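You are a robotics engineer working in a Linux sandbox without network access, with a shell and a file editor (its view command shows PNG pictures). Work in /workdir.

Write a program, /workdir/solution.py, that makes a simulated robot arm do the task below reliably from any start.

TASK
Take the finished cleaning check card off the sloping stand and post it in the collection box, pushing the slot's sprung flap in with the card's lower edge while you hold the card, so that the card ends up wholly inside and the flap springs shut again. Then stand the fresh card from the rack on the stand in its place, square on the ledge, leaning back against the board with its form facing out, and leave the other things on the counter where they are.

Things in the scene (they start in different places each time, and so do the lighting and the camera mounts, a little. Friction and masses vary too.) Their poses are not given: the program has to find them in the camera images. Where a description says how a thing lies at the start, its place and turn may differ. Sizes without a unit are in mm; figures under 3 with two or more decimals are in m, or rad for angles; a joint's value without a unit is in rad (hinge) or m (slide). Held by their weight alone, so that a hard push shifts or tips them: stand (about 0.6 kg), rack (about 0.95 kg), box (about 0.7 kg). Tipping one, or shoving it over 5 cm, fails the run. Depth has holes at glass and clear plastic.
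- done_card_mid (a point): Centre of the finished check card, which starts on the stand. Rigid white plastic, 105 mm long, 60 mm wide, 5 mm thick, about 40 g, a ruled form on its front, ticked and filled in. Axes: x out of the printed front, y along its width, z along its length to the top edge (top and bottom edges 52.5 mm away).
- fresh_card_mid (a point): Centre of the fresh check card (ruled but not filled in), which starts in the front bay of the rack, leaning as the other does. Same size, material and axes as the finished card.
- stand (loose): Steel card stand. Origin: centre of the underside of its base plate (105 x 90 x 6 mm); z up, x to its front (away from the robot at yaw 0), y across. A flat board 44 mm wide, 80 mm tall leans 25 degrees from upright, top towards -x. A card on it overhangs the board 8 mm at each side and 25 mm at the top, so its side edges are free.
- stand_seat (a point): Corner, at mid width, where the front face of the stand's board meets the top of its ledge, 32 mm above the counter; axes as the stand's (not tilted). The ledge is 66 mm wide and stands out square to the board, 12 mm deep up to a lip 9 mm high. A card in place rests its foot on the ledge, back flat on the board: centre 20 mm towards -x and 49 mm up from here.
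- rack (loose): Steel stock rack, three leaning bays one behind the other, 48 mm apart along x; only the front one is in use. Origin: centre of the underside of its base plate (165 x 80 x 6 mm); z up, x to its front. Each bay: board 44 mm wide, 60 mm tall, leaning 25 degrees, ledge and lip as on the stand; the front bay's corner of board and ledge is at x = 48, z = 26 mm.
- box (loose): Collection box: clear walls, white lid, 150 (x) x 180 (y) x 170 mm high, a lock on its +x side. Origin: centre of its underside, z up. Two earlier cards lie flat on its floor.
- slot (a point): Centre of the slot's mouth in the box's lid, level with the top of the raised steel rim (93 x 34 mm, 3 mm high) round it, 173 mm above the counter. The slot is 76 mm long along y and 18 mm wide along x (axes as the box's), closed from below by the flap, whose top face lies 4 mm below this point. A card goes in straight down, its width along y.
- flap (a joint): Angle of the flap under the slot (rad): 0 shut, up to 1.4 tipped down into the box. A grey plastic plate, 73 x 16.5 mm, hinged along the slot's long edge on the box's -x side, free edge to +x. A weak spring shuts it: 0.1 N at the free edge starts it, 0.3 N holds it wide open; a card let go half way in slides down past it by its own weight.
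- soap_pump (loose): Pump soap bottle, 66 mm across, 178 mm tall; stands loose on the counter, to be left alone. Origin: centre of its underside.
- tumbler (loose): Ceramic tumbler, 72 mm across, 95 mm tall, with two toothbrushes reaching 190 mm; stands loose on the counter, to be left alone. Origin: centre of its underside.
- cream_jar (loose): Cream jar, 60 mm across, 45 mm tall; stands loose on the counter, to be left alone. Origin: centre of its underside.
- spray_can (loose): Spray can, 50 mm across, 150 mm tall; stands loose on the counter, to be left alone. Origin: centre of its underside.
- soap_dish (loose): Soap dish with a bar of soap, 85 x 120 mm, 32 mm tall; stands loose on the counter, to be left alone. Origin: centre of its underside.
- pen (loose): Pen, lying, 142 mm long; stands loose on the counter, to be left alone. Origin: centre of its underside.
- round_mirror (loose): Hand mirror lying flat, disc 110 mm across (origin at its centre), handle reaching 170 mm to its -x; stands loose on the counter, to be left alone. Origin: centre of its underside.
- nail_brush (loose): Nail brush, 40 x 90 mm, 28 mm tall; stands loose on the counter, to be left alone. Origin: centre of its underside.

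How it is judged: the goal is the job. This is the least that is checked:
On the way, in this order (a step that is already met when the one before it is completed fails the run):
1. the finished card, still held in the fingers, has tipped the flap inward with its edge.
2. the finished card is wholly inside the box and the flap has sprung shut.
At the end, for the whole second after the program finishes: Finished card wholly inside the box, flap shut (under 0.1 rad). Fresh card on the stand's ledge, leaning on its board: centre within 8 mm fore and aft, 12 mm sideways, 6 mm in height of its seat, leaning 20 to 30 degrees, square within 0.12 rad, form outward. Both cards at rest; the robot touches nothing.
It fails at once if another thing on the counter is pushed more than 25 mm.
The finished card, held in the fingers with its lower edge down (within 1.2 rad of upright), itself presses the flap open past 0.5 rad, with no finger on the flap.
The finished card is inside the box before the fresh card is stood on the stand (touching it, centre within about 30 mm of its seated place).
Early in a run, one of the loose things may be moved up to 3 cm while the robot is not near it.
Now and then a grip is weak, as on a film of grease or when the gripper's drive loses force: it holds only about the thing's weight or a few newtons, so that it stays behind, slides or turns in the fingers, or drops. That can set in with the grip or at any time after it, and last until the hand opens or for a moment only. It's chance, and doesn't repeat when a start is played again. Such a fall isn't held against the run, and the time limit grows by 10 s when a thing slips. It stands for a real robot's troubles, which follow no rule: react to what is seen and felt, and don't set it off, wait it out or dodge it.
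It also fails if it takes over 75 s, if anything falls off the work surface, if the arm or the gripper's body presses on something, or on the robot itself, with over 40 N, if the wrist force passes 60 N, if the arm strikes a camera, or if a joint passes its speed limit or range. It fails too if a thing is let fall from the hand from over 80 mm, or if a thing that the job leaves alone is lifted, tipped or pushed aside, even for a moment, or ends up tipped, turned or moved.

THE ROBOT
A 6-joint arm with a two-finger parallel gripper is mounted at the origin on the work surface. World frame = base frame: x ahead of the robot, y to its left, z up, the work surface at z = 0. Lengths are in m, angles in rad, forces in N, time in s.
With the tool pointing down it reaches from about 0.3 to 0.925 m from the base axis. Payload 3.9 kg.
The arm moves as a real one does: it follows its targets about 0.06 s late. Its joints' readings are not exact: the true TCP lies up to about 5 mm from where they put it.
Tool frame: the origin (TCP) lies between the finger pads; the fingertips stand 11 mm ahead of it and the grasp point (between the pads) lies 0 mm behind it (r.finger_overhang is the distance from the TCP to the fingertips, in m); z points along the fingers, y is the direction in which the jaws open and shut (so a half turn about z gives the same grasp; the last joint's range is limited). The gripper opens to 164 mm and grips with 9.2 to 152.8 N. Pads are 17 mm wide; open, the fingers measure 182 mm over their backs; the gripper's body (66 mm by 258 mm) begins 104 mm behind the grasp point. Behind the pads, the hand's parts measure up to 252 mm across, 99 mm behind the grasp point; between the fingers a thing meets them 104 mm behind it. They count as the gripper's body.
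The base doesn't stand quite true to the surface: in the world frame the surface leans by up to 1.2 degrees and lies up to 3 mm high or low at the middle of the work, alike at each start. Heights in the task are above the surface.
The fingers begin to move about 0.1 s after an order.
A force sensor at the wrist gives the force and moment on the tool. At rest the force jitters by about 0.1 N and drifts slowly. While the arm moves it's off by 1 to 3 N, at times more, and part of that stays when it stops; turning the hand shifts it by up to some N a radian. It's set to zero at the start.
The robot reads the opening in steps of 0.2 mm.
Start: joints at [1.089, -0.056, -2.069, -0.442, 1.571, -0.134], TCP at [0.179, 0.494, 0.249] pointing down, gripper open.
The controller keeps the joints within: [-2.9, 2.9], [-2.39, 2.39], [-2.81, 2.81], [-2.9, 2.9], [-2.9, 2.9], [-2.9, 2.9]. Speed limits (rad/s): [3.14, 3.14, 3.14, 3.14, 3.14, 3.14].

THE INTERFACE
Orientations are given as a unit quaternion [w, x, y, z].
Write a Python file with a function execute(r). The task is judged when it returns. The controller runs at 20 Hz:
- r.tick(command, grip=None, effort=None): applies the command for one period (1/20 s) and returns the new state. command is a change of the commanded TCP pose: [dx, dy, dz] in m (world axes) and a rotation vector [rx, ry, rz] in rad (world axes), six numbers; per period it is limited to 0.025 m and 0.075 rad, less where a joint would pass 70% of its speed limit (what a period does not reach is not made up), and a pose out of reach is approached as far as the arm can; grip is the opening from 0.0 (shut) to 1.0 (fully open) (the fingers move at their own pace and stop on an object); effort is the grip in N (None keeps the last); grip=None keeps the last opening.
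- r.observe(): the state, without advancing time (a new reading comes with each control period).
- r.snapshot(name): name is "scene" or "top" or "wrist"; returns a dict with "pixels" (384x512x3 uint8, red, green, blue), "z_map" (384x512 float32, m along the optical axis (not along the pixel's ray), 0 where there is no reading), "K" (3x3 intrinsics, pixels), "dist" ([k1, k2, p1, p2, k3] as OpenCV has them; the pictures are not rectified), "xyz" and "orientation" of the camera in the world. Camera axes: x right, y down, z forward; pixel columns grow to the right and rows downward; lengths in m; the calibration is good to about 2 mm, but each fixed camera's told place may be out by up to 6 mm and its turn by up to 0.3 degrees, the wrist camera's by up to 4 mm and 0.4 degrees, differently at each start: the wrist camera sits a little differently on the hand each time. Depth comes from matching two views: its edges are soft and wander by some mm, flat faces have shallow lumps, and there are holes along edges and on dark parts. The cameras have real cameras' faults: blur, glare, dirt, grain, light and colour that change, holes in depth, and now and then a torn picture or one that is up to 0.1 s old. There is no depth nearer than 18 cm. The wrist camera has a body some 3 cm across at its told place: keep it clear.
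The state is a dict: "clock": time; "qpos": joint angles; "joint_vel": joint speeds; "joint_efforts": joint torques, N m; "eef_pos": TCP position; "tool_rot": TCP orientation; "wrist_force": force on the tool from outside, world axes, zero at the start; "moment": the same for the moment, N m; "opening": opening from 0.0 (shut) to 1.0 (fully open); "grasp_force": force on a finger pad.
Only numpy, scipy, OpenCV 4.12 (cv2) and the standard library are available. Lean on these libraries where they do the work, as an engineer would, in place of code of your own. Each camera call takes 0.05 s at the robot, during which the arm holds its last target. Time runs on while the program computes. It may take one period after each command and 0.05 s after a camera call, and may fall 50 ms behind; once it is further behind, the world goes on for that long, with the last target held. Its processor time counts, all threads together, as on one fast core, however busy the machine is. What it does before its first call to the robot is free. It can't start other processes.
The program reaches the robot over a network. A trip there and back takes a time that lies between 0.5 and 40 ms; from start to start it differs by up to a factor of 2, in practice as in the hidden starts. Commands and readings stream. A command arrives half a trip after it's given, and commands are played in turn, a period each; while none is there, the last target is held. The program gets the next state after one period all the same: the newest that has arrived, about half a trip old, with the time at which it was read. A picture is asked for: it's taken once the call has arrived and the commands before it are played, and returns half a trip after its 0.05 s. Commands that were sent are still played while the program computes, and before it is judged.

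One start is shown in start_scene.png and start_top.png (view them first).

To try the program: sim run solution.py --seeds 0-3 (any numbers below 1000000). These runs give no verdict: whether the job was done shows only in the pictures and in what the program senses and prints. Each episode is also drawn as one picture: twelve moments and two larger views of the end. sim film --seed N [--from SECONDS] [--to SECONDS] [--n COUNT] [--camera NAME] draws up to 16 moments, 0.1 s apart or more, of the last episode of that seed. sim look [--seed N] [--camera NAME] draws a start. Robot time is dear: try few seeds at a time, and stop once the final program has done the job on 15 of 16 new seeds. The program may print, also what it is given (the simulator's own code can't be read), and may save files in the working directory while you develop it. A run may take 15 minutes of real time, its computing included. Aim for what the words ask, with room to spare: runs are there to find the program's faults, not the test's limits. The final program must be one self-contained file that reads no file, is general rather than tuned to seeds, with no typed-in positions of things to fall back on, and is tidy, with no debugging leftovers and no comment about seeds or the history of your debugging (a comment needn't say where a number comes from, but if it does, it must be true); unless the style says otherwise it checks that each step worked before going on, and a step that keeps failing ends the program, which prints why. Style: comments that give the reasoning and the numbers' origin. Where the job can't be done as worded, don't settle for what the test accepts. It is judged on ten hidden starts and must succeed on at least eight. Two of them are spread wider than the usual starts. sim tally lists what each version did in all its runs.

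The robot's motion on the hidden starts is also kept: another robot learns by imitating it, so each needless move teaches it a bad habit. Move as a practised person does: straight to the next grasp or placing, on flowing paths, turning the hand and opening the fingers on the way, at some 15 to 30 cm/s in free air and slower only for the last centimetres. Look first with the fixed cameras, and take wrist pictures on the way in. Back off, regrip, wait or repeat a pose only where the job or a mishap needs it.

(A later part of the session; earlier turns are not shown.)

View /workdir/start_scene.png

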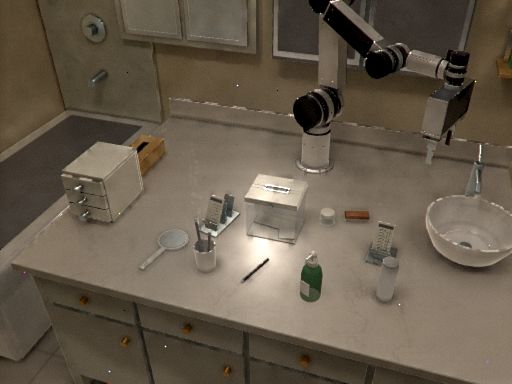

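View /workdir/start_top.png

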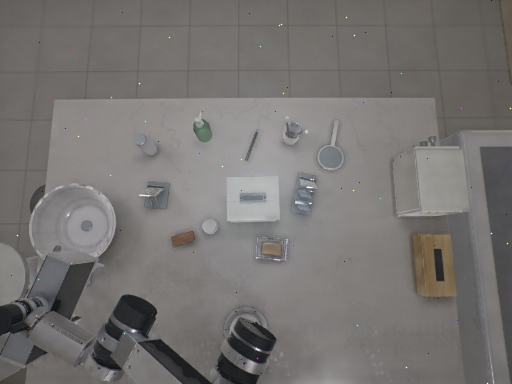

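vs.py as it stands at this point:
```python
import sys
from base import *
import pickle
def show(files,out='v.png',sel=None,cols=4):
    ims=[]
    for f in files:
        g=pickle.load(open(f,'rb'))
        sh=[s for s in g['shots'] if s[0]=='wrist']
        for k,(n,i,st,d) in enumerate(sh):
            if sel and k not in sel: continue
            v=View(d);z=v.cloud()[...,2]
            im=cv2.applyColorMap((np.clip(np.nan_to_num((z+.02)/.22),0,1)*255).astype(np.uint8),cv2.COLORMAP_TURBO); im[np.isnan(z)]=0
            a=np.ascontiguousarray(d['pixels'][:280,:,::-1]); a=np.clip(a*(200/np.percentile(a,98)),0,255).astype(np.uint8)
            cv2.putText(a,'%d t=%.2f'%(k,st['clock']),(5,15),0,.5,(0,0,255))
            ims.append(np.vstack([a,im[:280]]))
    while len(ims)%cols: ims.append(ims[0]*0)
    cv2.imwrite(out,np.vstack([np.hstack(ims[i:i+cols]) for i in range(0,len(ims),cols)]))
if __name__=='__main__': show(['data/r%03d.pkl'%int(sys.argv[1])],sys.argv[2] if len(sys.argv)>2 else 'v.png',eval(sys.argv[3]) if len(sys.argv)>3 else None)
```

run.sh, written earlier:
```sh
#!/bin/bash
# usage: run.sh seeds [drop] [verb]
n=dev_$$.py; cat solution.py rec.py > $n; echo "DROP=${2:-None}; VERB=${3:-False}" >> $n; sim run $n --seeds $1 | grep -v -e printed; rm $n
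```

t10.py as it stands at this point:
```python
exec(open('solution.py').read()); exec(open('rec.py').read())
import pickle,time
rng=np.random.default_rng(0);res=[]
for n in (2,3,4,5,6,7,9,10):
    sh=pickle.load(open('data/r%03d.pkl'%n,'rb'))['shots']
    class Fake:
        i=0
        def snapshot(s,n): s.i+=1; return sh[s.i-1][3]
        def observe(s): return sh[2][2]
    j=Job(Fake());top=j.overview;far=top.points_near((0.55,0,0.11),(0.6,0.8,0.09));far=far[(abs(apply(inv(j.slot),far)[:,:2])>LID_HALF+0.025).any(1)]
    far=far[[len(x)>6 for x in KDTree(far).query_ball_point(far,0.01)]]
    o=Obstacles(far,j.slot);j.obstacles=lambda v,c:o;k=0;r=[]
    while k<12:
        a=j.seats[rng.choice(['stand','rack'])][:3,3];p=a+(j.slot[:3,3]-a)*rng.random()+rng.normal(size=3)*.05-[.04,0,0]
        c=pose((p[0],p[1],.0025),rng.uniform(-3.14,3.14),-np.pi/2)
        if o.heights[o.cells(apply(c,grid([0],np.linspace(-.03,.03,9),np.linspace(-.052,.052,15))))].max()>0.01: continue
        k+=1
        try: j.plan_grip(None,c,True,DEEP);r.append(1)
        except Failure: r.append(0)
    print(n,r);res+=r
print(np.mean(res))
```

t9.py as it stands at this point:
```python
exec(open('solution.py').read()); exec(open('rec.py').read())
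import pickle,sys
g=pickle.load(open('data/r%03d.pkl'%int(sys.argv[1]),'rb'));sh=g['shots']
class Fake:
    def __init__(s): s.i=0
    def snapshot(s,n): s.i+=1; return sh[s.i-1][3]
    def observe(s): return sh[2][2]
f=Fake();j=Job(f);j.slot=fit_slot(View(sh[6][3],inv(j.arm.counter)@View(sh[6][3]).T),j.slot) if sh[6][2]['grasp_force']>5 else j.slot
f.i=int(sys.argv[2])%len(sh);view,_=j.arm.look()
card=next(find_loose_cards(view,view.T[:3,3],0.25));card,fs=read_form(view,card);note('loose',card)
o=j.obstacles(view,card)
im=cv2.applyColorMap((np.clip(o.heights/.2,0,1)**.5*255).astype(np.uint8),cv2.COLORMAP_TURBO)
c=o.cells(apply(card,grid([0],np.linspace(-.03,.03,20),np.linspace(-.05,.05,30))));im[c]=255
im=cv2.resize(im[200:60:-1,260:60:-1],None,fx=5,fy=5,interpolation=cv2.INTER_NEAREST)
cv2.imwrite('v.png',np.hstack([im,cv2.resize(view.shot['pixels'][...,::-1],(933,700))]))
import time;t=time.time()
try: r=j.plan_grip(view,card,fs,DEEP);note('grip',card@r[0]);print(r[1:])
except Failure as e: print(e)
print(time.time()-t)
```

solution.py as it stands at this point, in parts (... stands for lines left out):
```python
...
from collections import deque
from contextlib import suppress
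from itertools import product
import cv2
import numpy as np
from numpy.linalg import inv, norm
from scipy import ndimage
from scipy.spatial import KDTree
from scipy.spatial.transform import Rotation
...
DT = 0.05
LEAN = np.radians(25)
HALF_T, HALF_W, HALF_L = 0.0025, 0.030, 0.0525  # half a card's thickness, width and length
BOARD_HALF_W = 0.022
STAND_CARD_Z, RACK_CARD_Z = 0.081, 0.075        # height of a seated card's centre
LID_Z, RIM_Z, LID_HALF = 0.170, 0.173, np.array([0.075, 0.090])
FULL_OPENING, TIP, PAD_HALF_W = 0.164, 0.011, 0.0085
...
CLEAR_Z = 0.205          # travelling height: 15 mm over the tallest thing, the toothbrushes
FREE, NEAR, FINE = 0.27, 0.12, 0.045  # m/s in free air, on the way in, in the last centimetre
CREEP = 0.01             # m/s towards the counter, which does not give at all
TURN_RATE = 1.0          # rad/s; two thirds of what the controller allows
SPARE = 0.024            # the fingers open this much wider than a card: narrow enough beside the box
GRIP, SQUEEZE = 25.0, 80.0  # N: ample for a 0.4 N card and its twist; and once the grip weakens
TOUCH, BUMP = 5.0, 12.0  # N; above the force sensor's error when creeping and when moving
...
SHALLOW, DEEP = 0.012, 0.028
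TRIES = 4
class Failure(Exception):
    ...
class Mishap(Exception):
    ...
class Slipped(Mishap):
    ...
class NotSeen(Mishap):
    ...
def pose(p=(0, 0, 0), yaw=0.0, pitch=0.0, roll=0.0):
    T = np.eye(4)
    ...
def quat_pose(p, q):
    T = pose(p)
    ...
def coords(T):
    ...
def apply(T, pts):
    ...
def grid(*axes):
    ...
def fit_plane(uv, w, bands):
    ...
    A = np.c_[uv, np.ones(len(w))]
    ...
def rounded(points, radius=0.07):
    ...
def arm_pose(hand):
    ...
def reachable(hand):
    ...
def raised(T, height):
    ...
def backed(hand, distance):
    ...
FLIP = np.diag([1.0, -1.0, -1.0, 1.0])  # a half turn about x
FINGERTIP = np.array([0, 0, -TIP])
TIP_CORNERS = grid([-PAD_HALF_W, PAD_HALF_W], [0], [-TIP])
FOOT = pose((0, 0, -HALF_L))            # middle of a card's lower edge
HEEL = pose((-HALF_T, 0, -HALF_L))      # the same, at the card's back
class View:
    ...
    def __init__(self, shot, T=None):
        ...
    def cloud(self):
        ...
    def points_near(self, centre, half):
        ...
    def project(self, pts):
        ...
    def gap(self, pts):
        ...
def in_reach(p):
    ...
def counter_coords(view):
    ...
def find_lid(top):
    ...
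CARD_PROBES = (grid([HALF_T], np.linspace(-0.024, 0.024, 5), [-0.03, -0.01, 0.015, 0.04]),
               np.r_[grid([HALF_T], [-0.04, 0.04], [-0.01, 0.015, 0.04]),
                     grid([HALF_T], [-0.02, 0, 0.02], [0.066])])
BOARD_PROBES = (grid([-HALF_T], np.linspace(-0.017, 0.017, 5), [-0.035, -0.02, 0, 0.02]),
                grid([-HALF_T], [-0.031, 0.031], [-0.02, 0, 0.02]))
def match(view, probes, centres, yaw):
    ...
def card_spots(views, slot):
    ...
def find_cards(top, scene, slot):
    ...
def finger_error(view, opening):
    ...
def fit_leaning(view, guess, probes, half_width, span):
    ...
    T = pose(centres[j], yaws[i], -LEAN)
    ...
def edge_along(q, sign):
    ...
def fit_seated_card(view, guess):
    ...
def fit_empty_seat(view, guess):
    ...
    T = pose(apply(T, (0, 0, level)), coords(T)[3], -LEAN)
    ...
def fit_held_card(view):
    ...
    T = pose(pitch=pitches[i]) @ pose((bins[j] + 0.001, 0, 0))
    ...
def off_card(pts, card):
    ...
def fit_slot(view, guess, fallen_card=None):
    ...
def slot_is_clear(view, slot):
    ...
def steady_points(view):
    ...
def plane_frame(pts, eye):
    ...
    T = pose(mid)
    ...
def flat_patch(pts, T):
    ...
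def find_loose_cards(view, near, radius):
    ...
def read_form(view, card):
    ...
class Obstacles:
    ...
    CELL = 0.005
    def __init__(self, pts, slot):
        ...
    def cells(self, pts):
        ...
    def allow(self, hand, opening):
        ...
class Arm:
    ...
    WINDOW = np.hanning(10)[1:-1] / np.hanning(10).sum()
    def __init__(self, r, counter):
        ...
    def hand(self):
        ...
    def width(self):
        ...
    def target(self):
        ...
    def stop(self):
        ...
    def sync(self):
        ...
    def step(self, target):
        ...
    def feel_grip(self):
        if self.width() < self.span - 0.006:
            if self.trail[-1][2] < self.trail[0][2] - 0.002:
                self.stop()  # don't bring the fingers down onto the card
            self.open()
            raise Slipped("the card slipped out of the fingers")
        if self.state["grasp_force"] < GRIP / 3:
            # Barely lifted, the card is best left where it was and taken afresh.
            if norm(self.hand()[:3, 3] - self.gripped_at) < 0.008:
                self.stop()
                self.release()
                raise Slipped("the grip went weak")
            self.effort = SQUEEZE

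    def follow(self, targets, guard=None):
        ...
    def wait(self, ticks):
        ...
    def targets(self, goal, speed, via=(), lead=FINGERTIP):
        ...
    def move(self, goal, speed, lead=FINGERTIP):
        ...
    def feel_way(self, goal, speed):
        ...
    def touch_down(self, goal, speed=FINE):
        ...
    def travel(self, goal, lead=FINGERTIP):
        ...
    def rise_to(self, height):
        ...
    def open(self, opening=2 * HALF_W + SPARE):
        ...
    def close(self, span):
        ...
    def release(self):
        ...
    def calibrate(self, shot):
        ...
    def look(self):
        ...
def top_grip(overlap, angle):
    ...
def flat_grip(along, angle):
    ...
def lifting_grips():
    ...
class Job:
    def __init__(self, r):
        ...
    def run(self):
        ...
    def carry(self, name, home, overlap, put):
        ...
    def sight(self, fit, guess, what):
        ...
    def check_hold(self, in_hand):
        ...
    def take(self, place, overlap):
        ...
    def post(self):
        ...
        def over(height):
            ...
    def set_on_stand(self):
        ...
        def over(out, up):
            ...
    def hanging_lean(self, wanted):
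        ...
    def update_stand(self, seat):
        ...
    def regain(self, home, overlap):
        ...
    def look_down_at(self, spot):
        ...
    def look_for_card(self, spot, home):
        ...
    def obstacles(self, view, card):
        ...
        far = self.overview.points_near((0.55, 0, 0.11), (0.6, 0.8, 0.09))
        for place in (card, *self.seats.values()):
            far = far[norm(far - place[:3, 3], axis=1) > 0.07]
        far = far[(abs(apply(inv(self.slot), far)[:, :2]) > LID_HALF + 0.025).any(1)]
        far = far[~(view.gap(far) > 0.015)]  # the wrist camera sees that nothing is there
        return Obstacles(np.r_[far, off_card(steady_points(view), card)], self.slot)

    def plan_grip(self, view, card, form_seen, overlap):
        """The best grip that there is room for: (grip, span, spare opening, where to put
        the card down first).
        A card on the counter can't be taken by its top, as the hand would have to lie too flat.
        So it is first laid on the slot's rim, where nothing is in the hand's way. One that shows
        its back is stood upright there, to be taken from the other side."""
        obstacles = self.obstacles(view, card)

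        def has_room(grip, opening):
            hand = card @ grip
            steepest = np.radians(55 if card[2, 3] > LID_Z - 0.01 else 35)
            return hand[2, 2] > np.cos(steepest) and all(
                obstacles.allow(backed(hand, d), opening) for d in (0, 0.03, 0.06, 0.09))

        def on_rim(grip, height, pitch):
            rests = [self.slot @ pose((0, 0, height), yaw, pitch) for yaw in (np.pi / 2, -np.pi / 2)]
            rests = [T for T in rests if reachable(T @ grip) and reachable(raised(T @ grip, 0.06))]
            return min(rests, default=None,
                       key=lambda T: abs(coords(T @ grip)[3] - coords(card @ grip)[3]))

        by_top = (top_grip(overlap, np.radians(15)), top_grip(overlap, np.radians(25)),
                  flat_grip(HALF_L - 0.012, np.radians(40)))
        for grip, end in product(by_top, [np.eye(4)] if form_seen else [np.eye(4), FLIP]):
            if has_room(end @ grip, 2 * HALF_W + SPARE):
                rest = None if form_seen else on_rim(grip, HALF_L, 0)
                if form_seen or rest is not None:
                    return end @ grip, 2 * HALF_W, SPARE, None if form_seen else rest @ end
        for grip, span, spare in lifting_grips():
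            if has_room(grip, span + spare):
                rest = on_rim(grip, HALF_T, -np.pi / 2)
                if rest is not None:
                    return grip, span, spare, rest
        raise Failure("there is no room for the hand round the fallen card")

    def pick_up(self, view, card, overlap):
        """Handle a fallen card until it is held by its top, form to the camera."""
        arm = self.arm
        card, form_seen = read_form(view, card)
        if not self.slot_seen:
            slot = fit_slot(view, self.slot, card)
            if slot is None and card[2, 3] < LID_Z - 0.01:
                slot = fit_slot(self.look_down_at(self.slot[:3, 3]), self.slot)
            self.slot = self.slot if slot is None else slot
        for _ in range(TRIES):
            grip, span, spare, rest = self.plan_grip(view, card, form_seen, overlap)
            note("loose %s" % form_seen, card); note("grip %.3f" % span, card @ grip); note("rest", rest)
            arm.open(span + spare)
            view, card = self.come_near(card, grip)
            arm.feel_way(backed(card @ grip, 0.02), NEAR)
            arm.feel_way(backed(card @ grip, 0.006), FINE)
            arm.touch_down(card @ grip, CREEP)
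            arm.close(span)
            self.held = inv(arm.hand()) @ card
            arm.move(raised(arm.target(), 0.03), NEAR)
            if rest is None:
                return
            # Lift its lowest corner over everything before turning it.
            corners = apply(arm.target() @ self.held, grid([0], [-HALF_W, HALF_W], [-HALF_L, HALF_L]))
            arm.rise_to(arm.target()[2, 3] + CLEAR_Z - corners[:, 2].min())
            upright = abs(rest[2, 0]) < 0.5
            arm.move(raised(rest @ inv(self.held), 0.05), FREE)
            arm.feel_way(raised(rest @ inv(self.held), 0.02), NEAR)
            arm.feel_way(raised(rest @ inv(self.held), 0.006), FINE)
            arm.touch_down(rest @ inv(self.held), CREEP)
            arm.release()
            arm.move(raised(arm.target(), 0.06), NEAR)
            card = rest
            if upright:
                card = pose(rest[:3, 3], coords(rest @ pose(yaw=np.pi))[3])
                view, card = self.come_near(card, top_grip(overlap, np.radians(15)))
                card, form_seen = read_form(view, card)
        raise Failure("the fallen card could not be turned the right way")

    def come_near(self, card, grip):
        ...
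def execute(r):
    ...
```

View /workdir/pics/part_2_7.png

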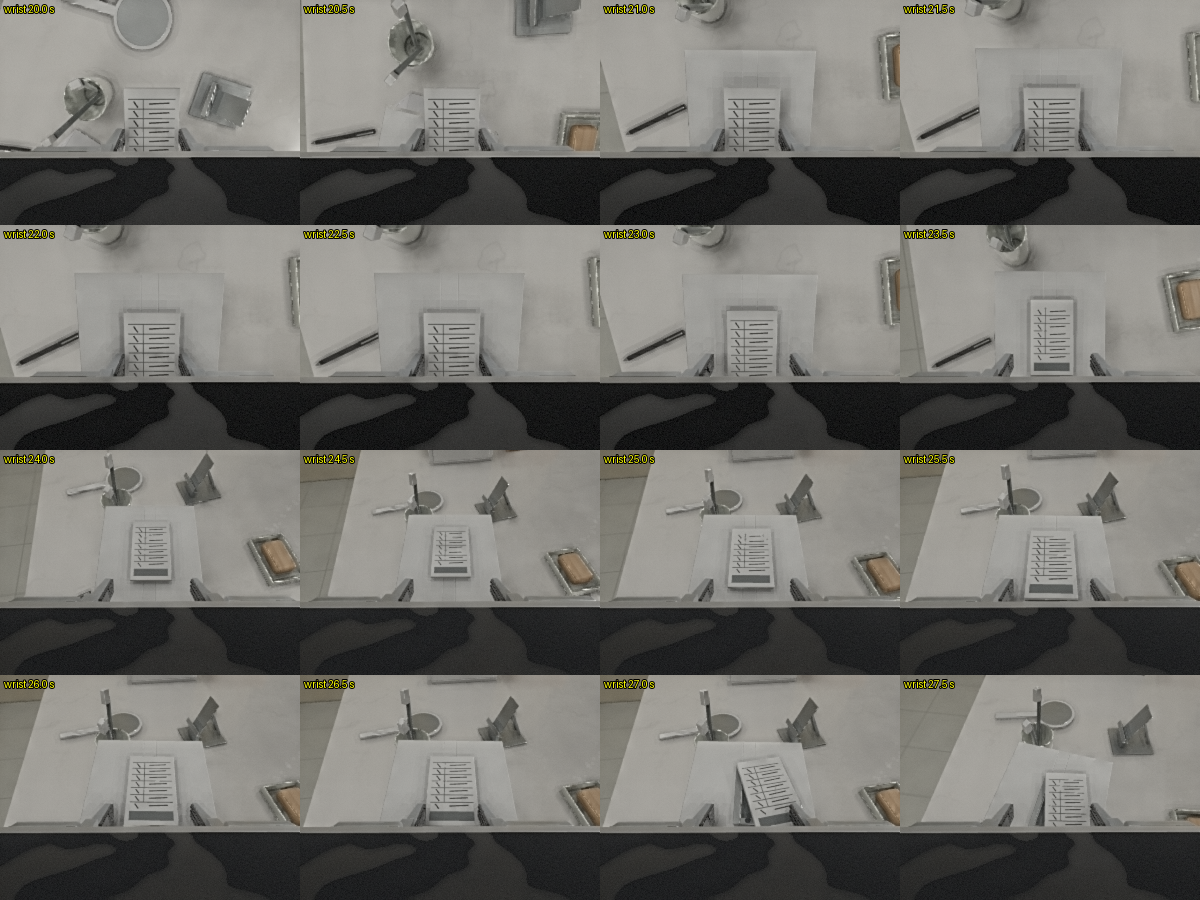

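```bash
cd /workdir; python3 - <<'E'
s=open('solution.py').read()
def rep(a,b):
    global s
    assert s.count(a)==1,(a,s.count(a)); s=s.replace(a,b)
i=s.index('    def plan_grip');j=s.index('        raise Failure("there is no room')
s=s[:i]+'''    def plan_grip(self, obstacles, card, form_seen, overlap):
        """The best grip that there is room for: (grip, span, spare opening, where to put the card
        down first, if at all). A card lying flat can't be taken by its top, so it is first laid
        on the lid with its top 30 mm over the edge. One that shows its back is stood upright
        on the slot's rim, to be taken from the other side."""

        def has_room(grip, opening):
            hand = card @ grip
            steepest = np.radians(55 if card[2, 3] > LID_Z - 0.01 else 35)
            return hand[2, 2] > np.cos(steepest) and all(
                obstacles.allow(backed(hand, d), opening) for d in (0, 0.03, 0.06, 0.09))

        def nearest(rests, grip):
            rests = [T for T in rests if reachable(T @ grip) and reachable(raised(T @ grip, 0.06))]
            return min(rests, default=None,
                       key=lambda T: abs(coords(T @ grip)[3] - coords(card @ grip)[3]))

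        upright = [self.slot @ pose((0, 0, HALF_L), side * np.pi / 2) for side in (1, -1)]
        overhanging = [self.slot @ pose((-0.05, side * (LID_HALF[1] + 0.03 - HALF_L), LID_Z - RIM_Z + HALF_T),
                                        -side * np.pi / 2, -np.pi / 2) for side in (1, -1)]
        by_top = [top_grip(min(overlap, 0.018), angle) for angle in np.radians([15, 25, 40])]
        for grip, end in product(by_top, [np.eye(4)] if form_seen else [np.eye(4), FLIP]):
            if has_room(end @ grip, 2 * HALF_W + SPARE):
                if form_seen:
                    return grip, 2 * HALF_W, SPARE, None
                rest = nearest(upright, grip)
                if rest is not None:
                    return end @ grip, 2 * HALF_W, SPARE, rest @ end
        overhanging = [T for T in overhanging if reachable(T @ by_top[-1])]
        for grip, span, spare in lifting_grips():
            if has_room(grip, span + spare):
                rest = nearest(overhanging, grip)
                if rest is not None:
                    return grip, span, spare, rest
'''+s[j:]
rep('self.plan_grip(view, card,','self.plan_grip(obstacles, card,')
rep('''            self.slot = self.slot if slot is None else slot
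''','''            self.slot = self.slot if slot is None else slot
        obstacles = self.obstacles(view, card)
''')
rep('            view, card = self.come_near(card, grip)','            _, card = self.come_near(card, grip)')
rep('''            if self.trail[-1][2] < self.trail[0][2] - 0.002:
                self.stop()  # don't bring the fingers down onto the card''','''            velocity = (self.trail[-1] - self.trail[0])[:3] / (DT * (len(self.trail) - 1))
            if velocity[2] < -0.005 and norm(velocity[:2]) < FINE:
                self.stop()  # don't bring the fingers down onto the card''')
open('solution.py','w').write(s)
E
sed -i 's/j.plan_grip(None,/j.plan_grip(o,/' t10.py; sed -i 's/j.plan_grip(view,/j.plan_grip(o,/' t9.py; python3 t10.py | tail -1
./run.sh 7 "(1,24)"; ./run.sh 9 "(2,35)"
```

```text
0.9270833333333334
seed 7: ran (9.16 s, 0.46 s of it while the program computed)
  peaks (forces smoothed over 0.04 s; joint_speed as a share of its limit): {'wrist_N': 5.28, 'joint_speed': 0.49}
    6.7 s, finished card: the card slipped out of the fingers
    Stopped: there is no room for the hand round the fallen card
    rec 17 clock 7.4333
seed 7 drawn, picture: /workdir/pics/film_31_7.png
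1 run
seed 9: ran (55.04 s, 0.73 s of it while the program computed)
  peaks (forces smoothed over 0.04 s; joint_speed as a share of its limit): {'wrist_N': 5.14, 'joint_speed': 0.62}
    12.9 s, fresh card: the card slipped out of the fingers
    loose False [ 349.6  -16.3    4.2  113.8  -89.5 -112.1]
    grip 0.105 [349.5 -14.4  16.5  91.8 -29.5  -0.2]
    rest [505.7 101.8 173.7 -80.6 -90.    0. ]
    loose False [505.7 101.8 173.7 -80.6 -90.    0. ]
    grip 0.060 [498.7 144.2 173.7 -80.6 -50.    0. ]
    rest [566.1  43.5 226.7 -80.6   0.    0. ]
    loose False [565.4  43.6 225.   99.3  -1.  179.2]
    grip 0.060 [564.9  42.7 270.1  99.1  14.   -0.8]
    rest [566.1  43.5 226.7  99.4   0.  180. ]
    loose False [564.9  41.5 224.2 -80.6  -0.7  -0.8]
    grip 0.060 [565.4  42.1 269.3 -80.8  14.3  -0.8]
    rest [566.1  43.5 226.7 -80.6   0.    0. ]
    Stopped: the fallen card could not be turned the right way
    rec 18 clock 53.5833
seed 9 drawn, picture: /workdir/pics/film_32_9.png
1 run
```

```bash
cd /workdir; python3 t9.py 17 -1 2>&1 | tail -4; python3 - <<'E'
import pickle
g=pickle.load(open('data/r018.pkl','rb'));print([(s[0],round(s[2]['clock'],1)) for s in g['shots']])
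E
python3 vs.py 18 v2.png "range(9,20)"
```

View /workdir/v.png

View /workdir/v2.png

```text
  File "/workdir/t9.py", line 8, in <module>
    f=Fake();j=Job(f);j.slot=fit_slot(View(sh[6][3],inv(j.arm.counter)@View(sh[6][3]).T),j.slot) if sh[6][2]['grasp_force']>5 else j.slot
                                                                                                    ~~^^^
IndexError: list index out of range
[('top', 0.1), ('scene', 0.1), ('wrist', 0.3), ('wrist', 2.0), ('wrist', 2.5), ('wrist', 5.5), ('wrist', 5.9), ('wrist', 7.8), ('wrist', 9.3), ('wrist', 9.7), ('wrist', 13.6), ('wrist', 14.8), ('wrist', 17.7), ('wrist', 26.4), ('wrist', 36.2), ('wrist', 36.7), ('wrist', 44.9), ('wrist', 45.4), ('wrist', 53.6)]
```

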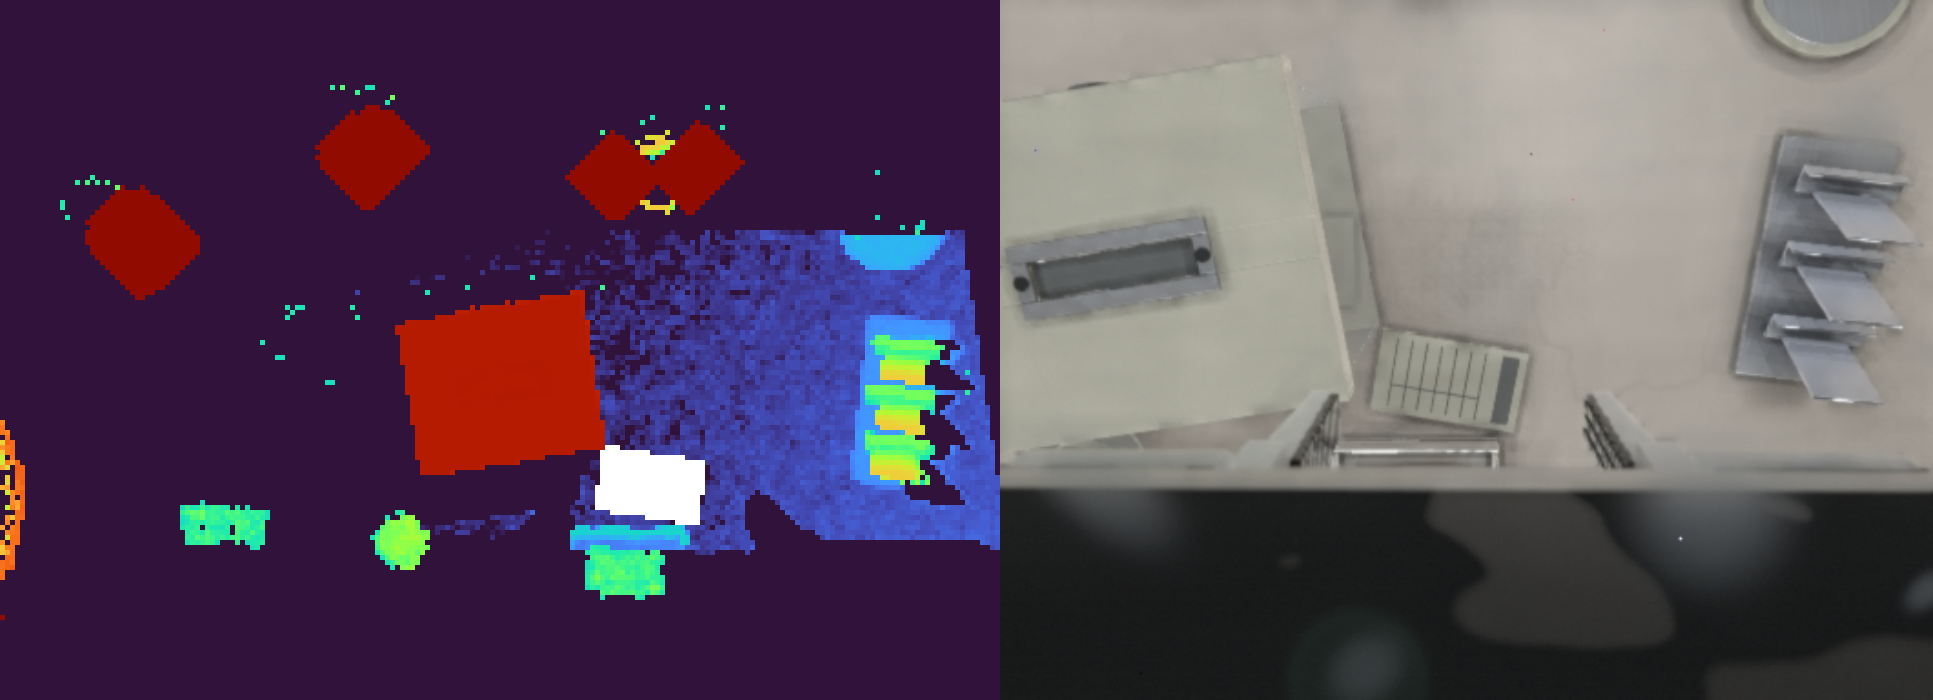

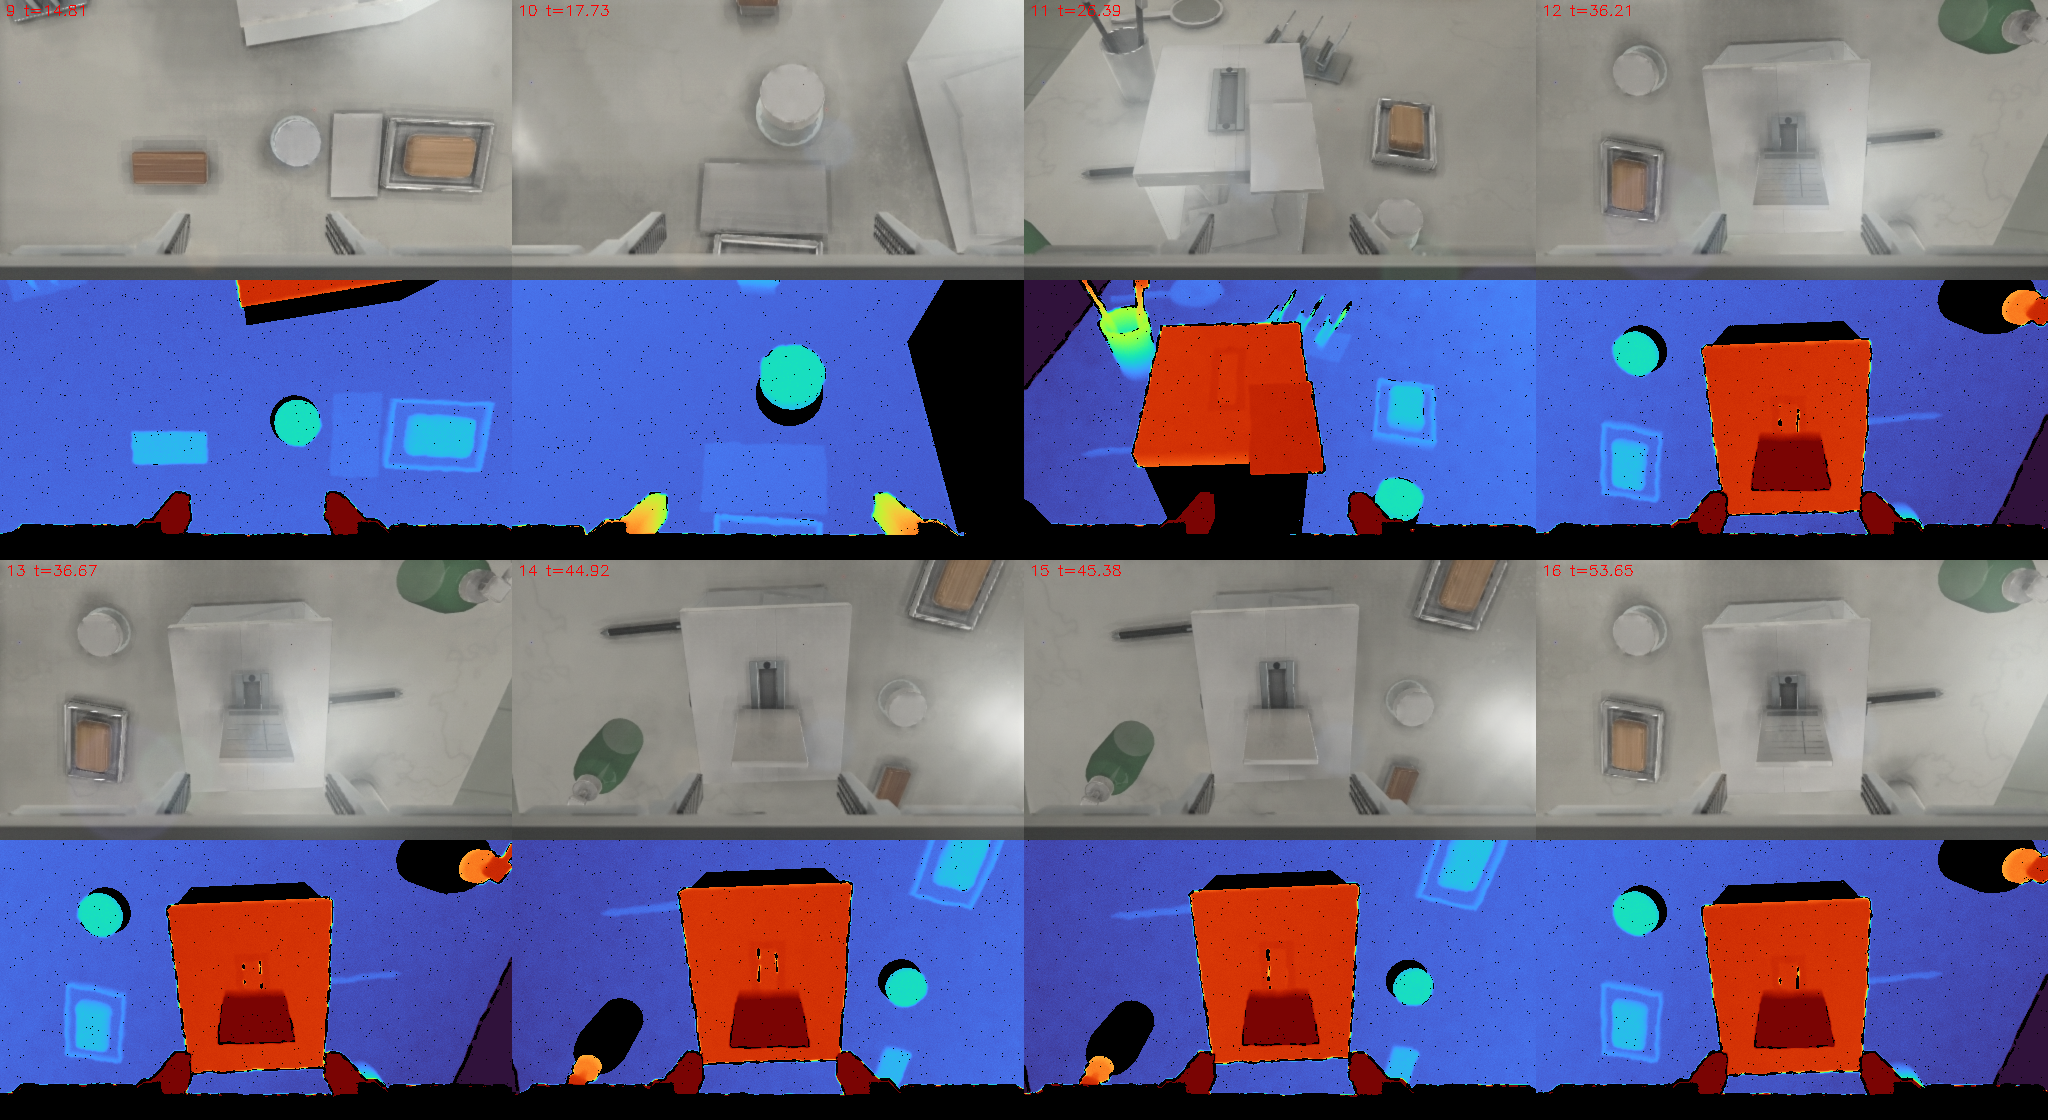

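```bash
cd /workdir; sed -i "s/j=Job(f);j.slot=.*/j=Job(f)/" t9.py; python3 t9.py 17 -1 2>&1 | tail -4; cat > t11.py <<'E'
exec(open('solution.py').read()); exec(open('rec.py').read())
import pickle
for n,ks in ((18,range(11,19)),(16,range(10,18)),(15,(10,11,12)),(13,(5,6,7)),(12,(-1,))):
  sh=pickle.load(open('data/r%03d.pkl'%n,'rb'))['shots']
  class Fake:
    i=0
    def snapshot(s,n): s.i+=1; return sh[s.i-1][3]
    def observe(s): return sh[2][2]
  f=Fake();j=Job(f)
  for k in ks:
    if k>=len(sh): break
    f.i=k%len(sh);view,_=j.arm.look()
    for card in find_loose_cards(view,apply(view.T,(0,0,.35)),0.2):
        grey=view.shot["pixels"].mean(2)
        for end in (card, card @ FLIP):
            pts = grid([HALF_T], np.linspace(-0.02, 0.02, 21), np.arange(23, 54,2) / 1000)
            uv, _ = view.project(apply(end, pts))
            print(n,k,np.median(ndimage.map_coordinates(grey, uv.T[::-1], order=1).reshape(21, -1), 0).round())
        break
E
python3 t11.py
```

View /workdir/v.png

```text
loose [ 595.7 -222.     3.1   24.9  -89.4 -118.8]
there is no room for the hand round the fallen card
0.14090538024902344
18 11 [133. 132. 132. 132. 133. 133. 134. 134. 135. 135. 135. 137. 142. 147. 144. 115.]
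18 11 [141. 142. 142. 142. 142. 143. 142. 142. 143. 142. 142. 143. 144. 146. 146. 112.]
18 13 [144. 144. 145. 145. 145. 145. 145. 146. 146. 145. 146. 147. 147. 149. 148. 139.]
18 13 [147. 146. 147. 147. 146. 146. 146. 145. 145. 145. 146. 145. 144. 145. 143. 113.]
18 14 [136. 138. 137. 136. 131. 133. 137. 137. 136. 132. 133. 135. 137. 136. 133. 134.]
18 14 [126. 125. 124. 120. 110. 103. 102. 101. 100. 102. 108. 109. 103.  97.  94.  94.]
18 15 [134. 136. 137. 136. 135. 135. 138. 138. 139. 136. 131. 135. 137. 138. 137. 137.]
18 15 [131. 131. 129. 125. 118. 110. 108. 107. 107. 109. 116. 114. 107.  99.  96.  97.]
18 16 [127. 128. 128. 128. 128. 129. 129. 129. 130. 130. 129. 130. 129. 128. 128. 136.]
18 16 [130. 129. 128. 127. 126. 125. 123. 122. 119. 116. 114. 112. 108.  98.  75.  70.]
18 17 [131. 131. 130. 131. 131. 131. 131. 131. 132. 132. 132. 132. 133. 133. 133. 137.]
18 17 [132. 132. 131. 130. 128. 126. 124. 121. 120. 118. 115. 110.  97.  76.  69.  70.]
18 18 [127. 131. 131. 130. 124. 119. 126. 129. 129. 127. 124. 127. 129. 130. 130. 130.]
18 18 [128. 127. 125. 123. 114.  94.  90.  88.  86.  86.  92.  98.  95.  86.  77.  76.]
16 10 [ 73. 107.  72. 110. 113. 111.  81.  54.  53.  53.  53.  54.  90. 104. 103.  87.]
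16 10 [121.  75. 120.  93. 119. 121.  92. 120. 112. 109. 121. 122. 124. 126. 116. 100.]
16 11 [109. 104. 117.  93. 120. 115.  91. 117. 102. 116. 123. 124. 127. 127. 113. 105.]
16 11 [104. 125. 117. 104. 128. 128. 118.  74.  72.  72.  72.  72.  86. 121. 118.  96.]
16 12 [114.  69. 115.  82. 113. 115.  94. 113. 101. 108. 116. 117. 118. 118. 108.  89.]
16 12 [ 70. 111.  78. 109. 111. 111.  87.  53.  54.  54.  54.  54.  94. 113. 112.  80.]
16 13 [100. 134.  82. 132. 136. 136.  97.  72.  72.  71.  72.  71. 123. 130. 125.  97.]
16 13 [121.  93. 119. 108. 110. 123. 100. 106. 104. 102. 120. 125. 131. 137. 134. 114.]
16 14 [127.  85. 130.  95. 129. 130.  93. 128. 116. 122. 133. 133. 133. 136. 125. 100.]
16 14 [ 80. 123.  96. 120. 122. 123.  95.  62.  62.  61.  61.  62. 110. 126. 126.  87.]
16 15 [120.  88. 122.  98. 122. 123.  92. 123. 102. 121. 129. 134. 137. 140. 127. 115.]
16 15 [ 98. 124. 103. 115. 130. 131. 111.  72.  70.  71.  70.  70.  94. 129. 124. 110.]
16 16 [120.  94. 117. 102. 109. 121. 110. 112. 115.  95. 121. 121. 122. 120. 117.  87.]
16 16 [ 85. 117.  80. 117. 117. 118.  74.  57.  57.  58.  58.  59. 114. 119. 117.  81.]
16 17 [ 97. 132.  97. 126. 134. 134. 100.  68.  68.  68.  68.  70. 108. 127. 123.  99.]
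16 17 [122.  92. 120. 102. 112. 120.  94. 107. 109. 106. 127. 126. 129. 133. 126. 111.]
15 10 [161. 161. 158. 138. 162. 163. 163. 163. 136. 166. 168. 168. 170. 172. 135. 111.]
15 10 [143. 142. 155. 155. 155. 155. 152. 103.  97.  97.  98.  98. 101. 150. 157. 156.]
15 11 [150. 150. 149. 122. 150. 150. 151. 152. 133. 151. 155. 156. 157. 158. 146. 101.]
15 11 [112. 137. 143. 144. 144. 142. 132.  93.  93.  94.  92.  92. 100. 132. 135. 131.]
15 12 [161. 161. 162. 149. 145. 160. 160. 160. 155. 142. 156. 156. 154. 153. 151. 148.]
15 12 [143. 165. 165. 165. 165. 164. 134. 123. 123. 124. 123. 121. 151. 162. 161. 128.]
13 5 [147. 187. 139. 183. 192. 188. 140. 102. 101. 101. 101. 105. 163. 188. 183. 152.]
13 5 [170. 120. 171. 144. 164. 175. 132. 161. 154. 152. 172. 171. 169. 167. 156. 115.]
13 6 [159. 126. 151. 152. 119. 150. 135. 138. 148. 144. 141. 138. 138. 113. 105. 125.]
13 6 [189. 191. 134. 193. 155. 185. 193. 192. 149. 102. 102. 103. 103. 109. 177. 181.]
13 7 [136. 163. 162. 157. 175. 175. 164. 102.  95.  93.  94.  92. 107. 170. 173. 160.]
13 7 [176. 145. 178. 143. 179. 181. 127. 173. 153. 171. 186. 188. 187. 186. 177. 163.]
12 -1 [143. 149. 149. 149. 149. 134.  93.  92.  93.  93.  93. 108. 151. 152. 141. 122.]
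12 -1 [145. 146. 147. 144. 115. 144. 146. 147. 146. 123. 140. 144. 143. 142. 142. 127.]
```

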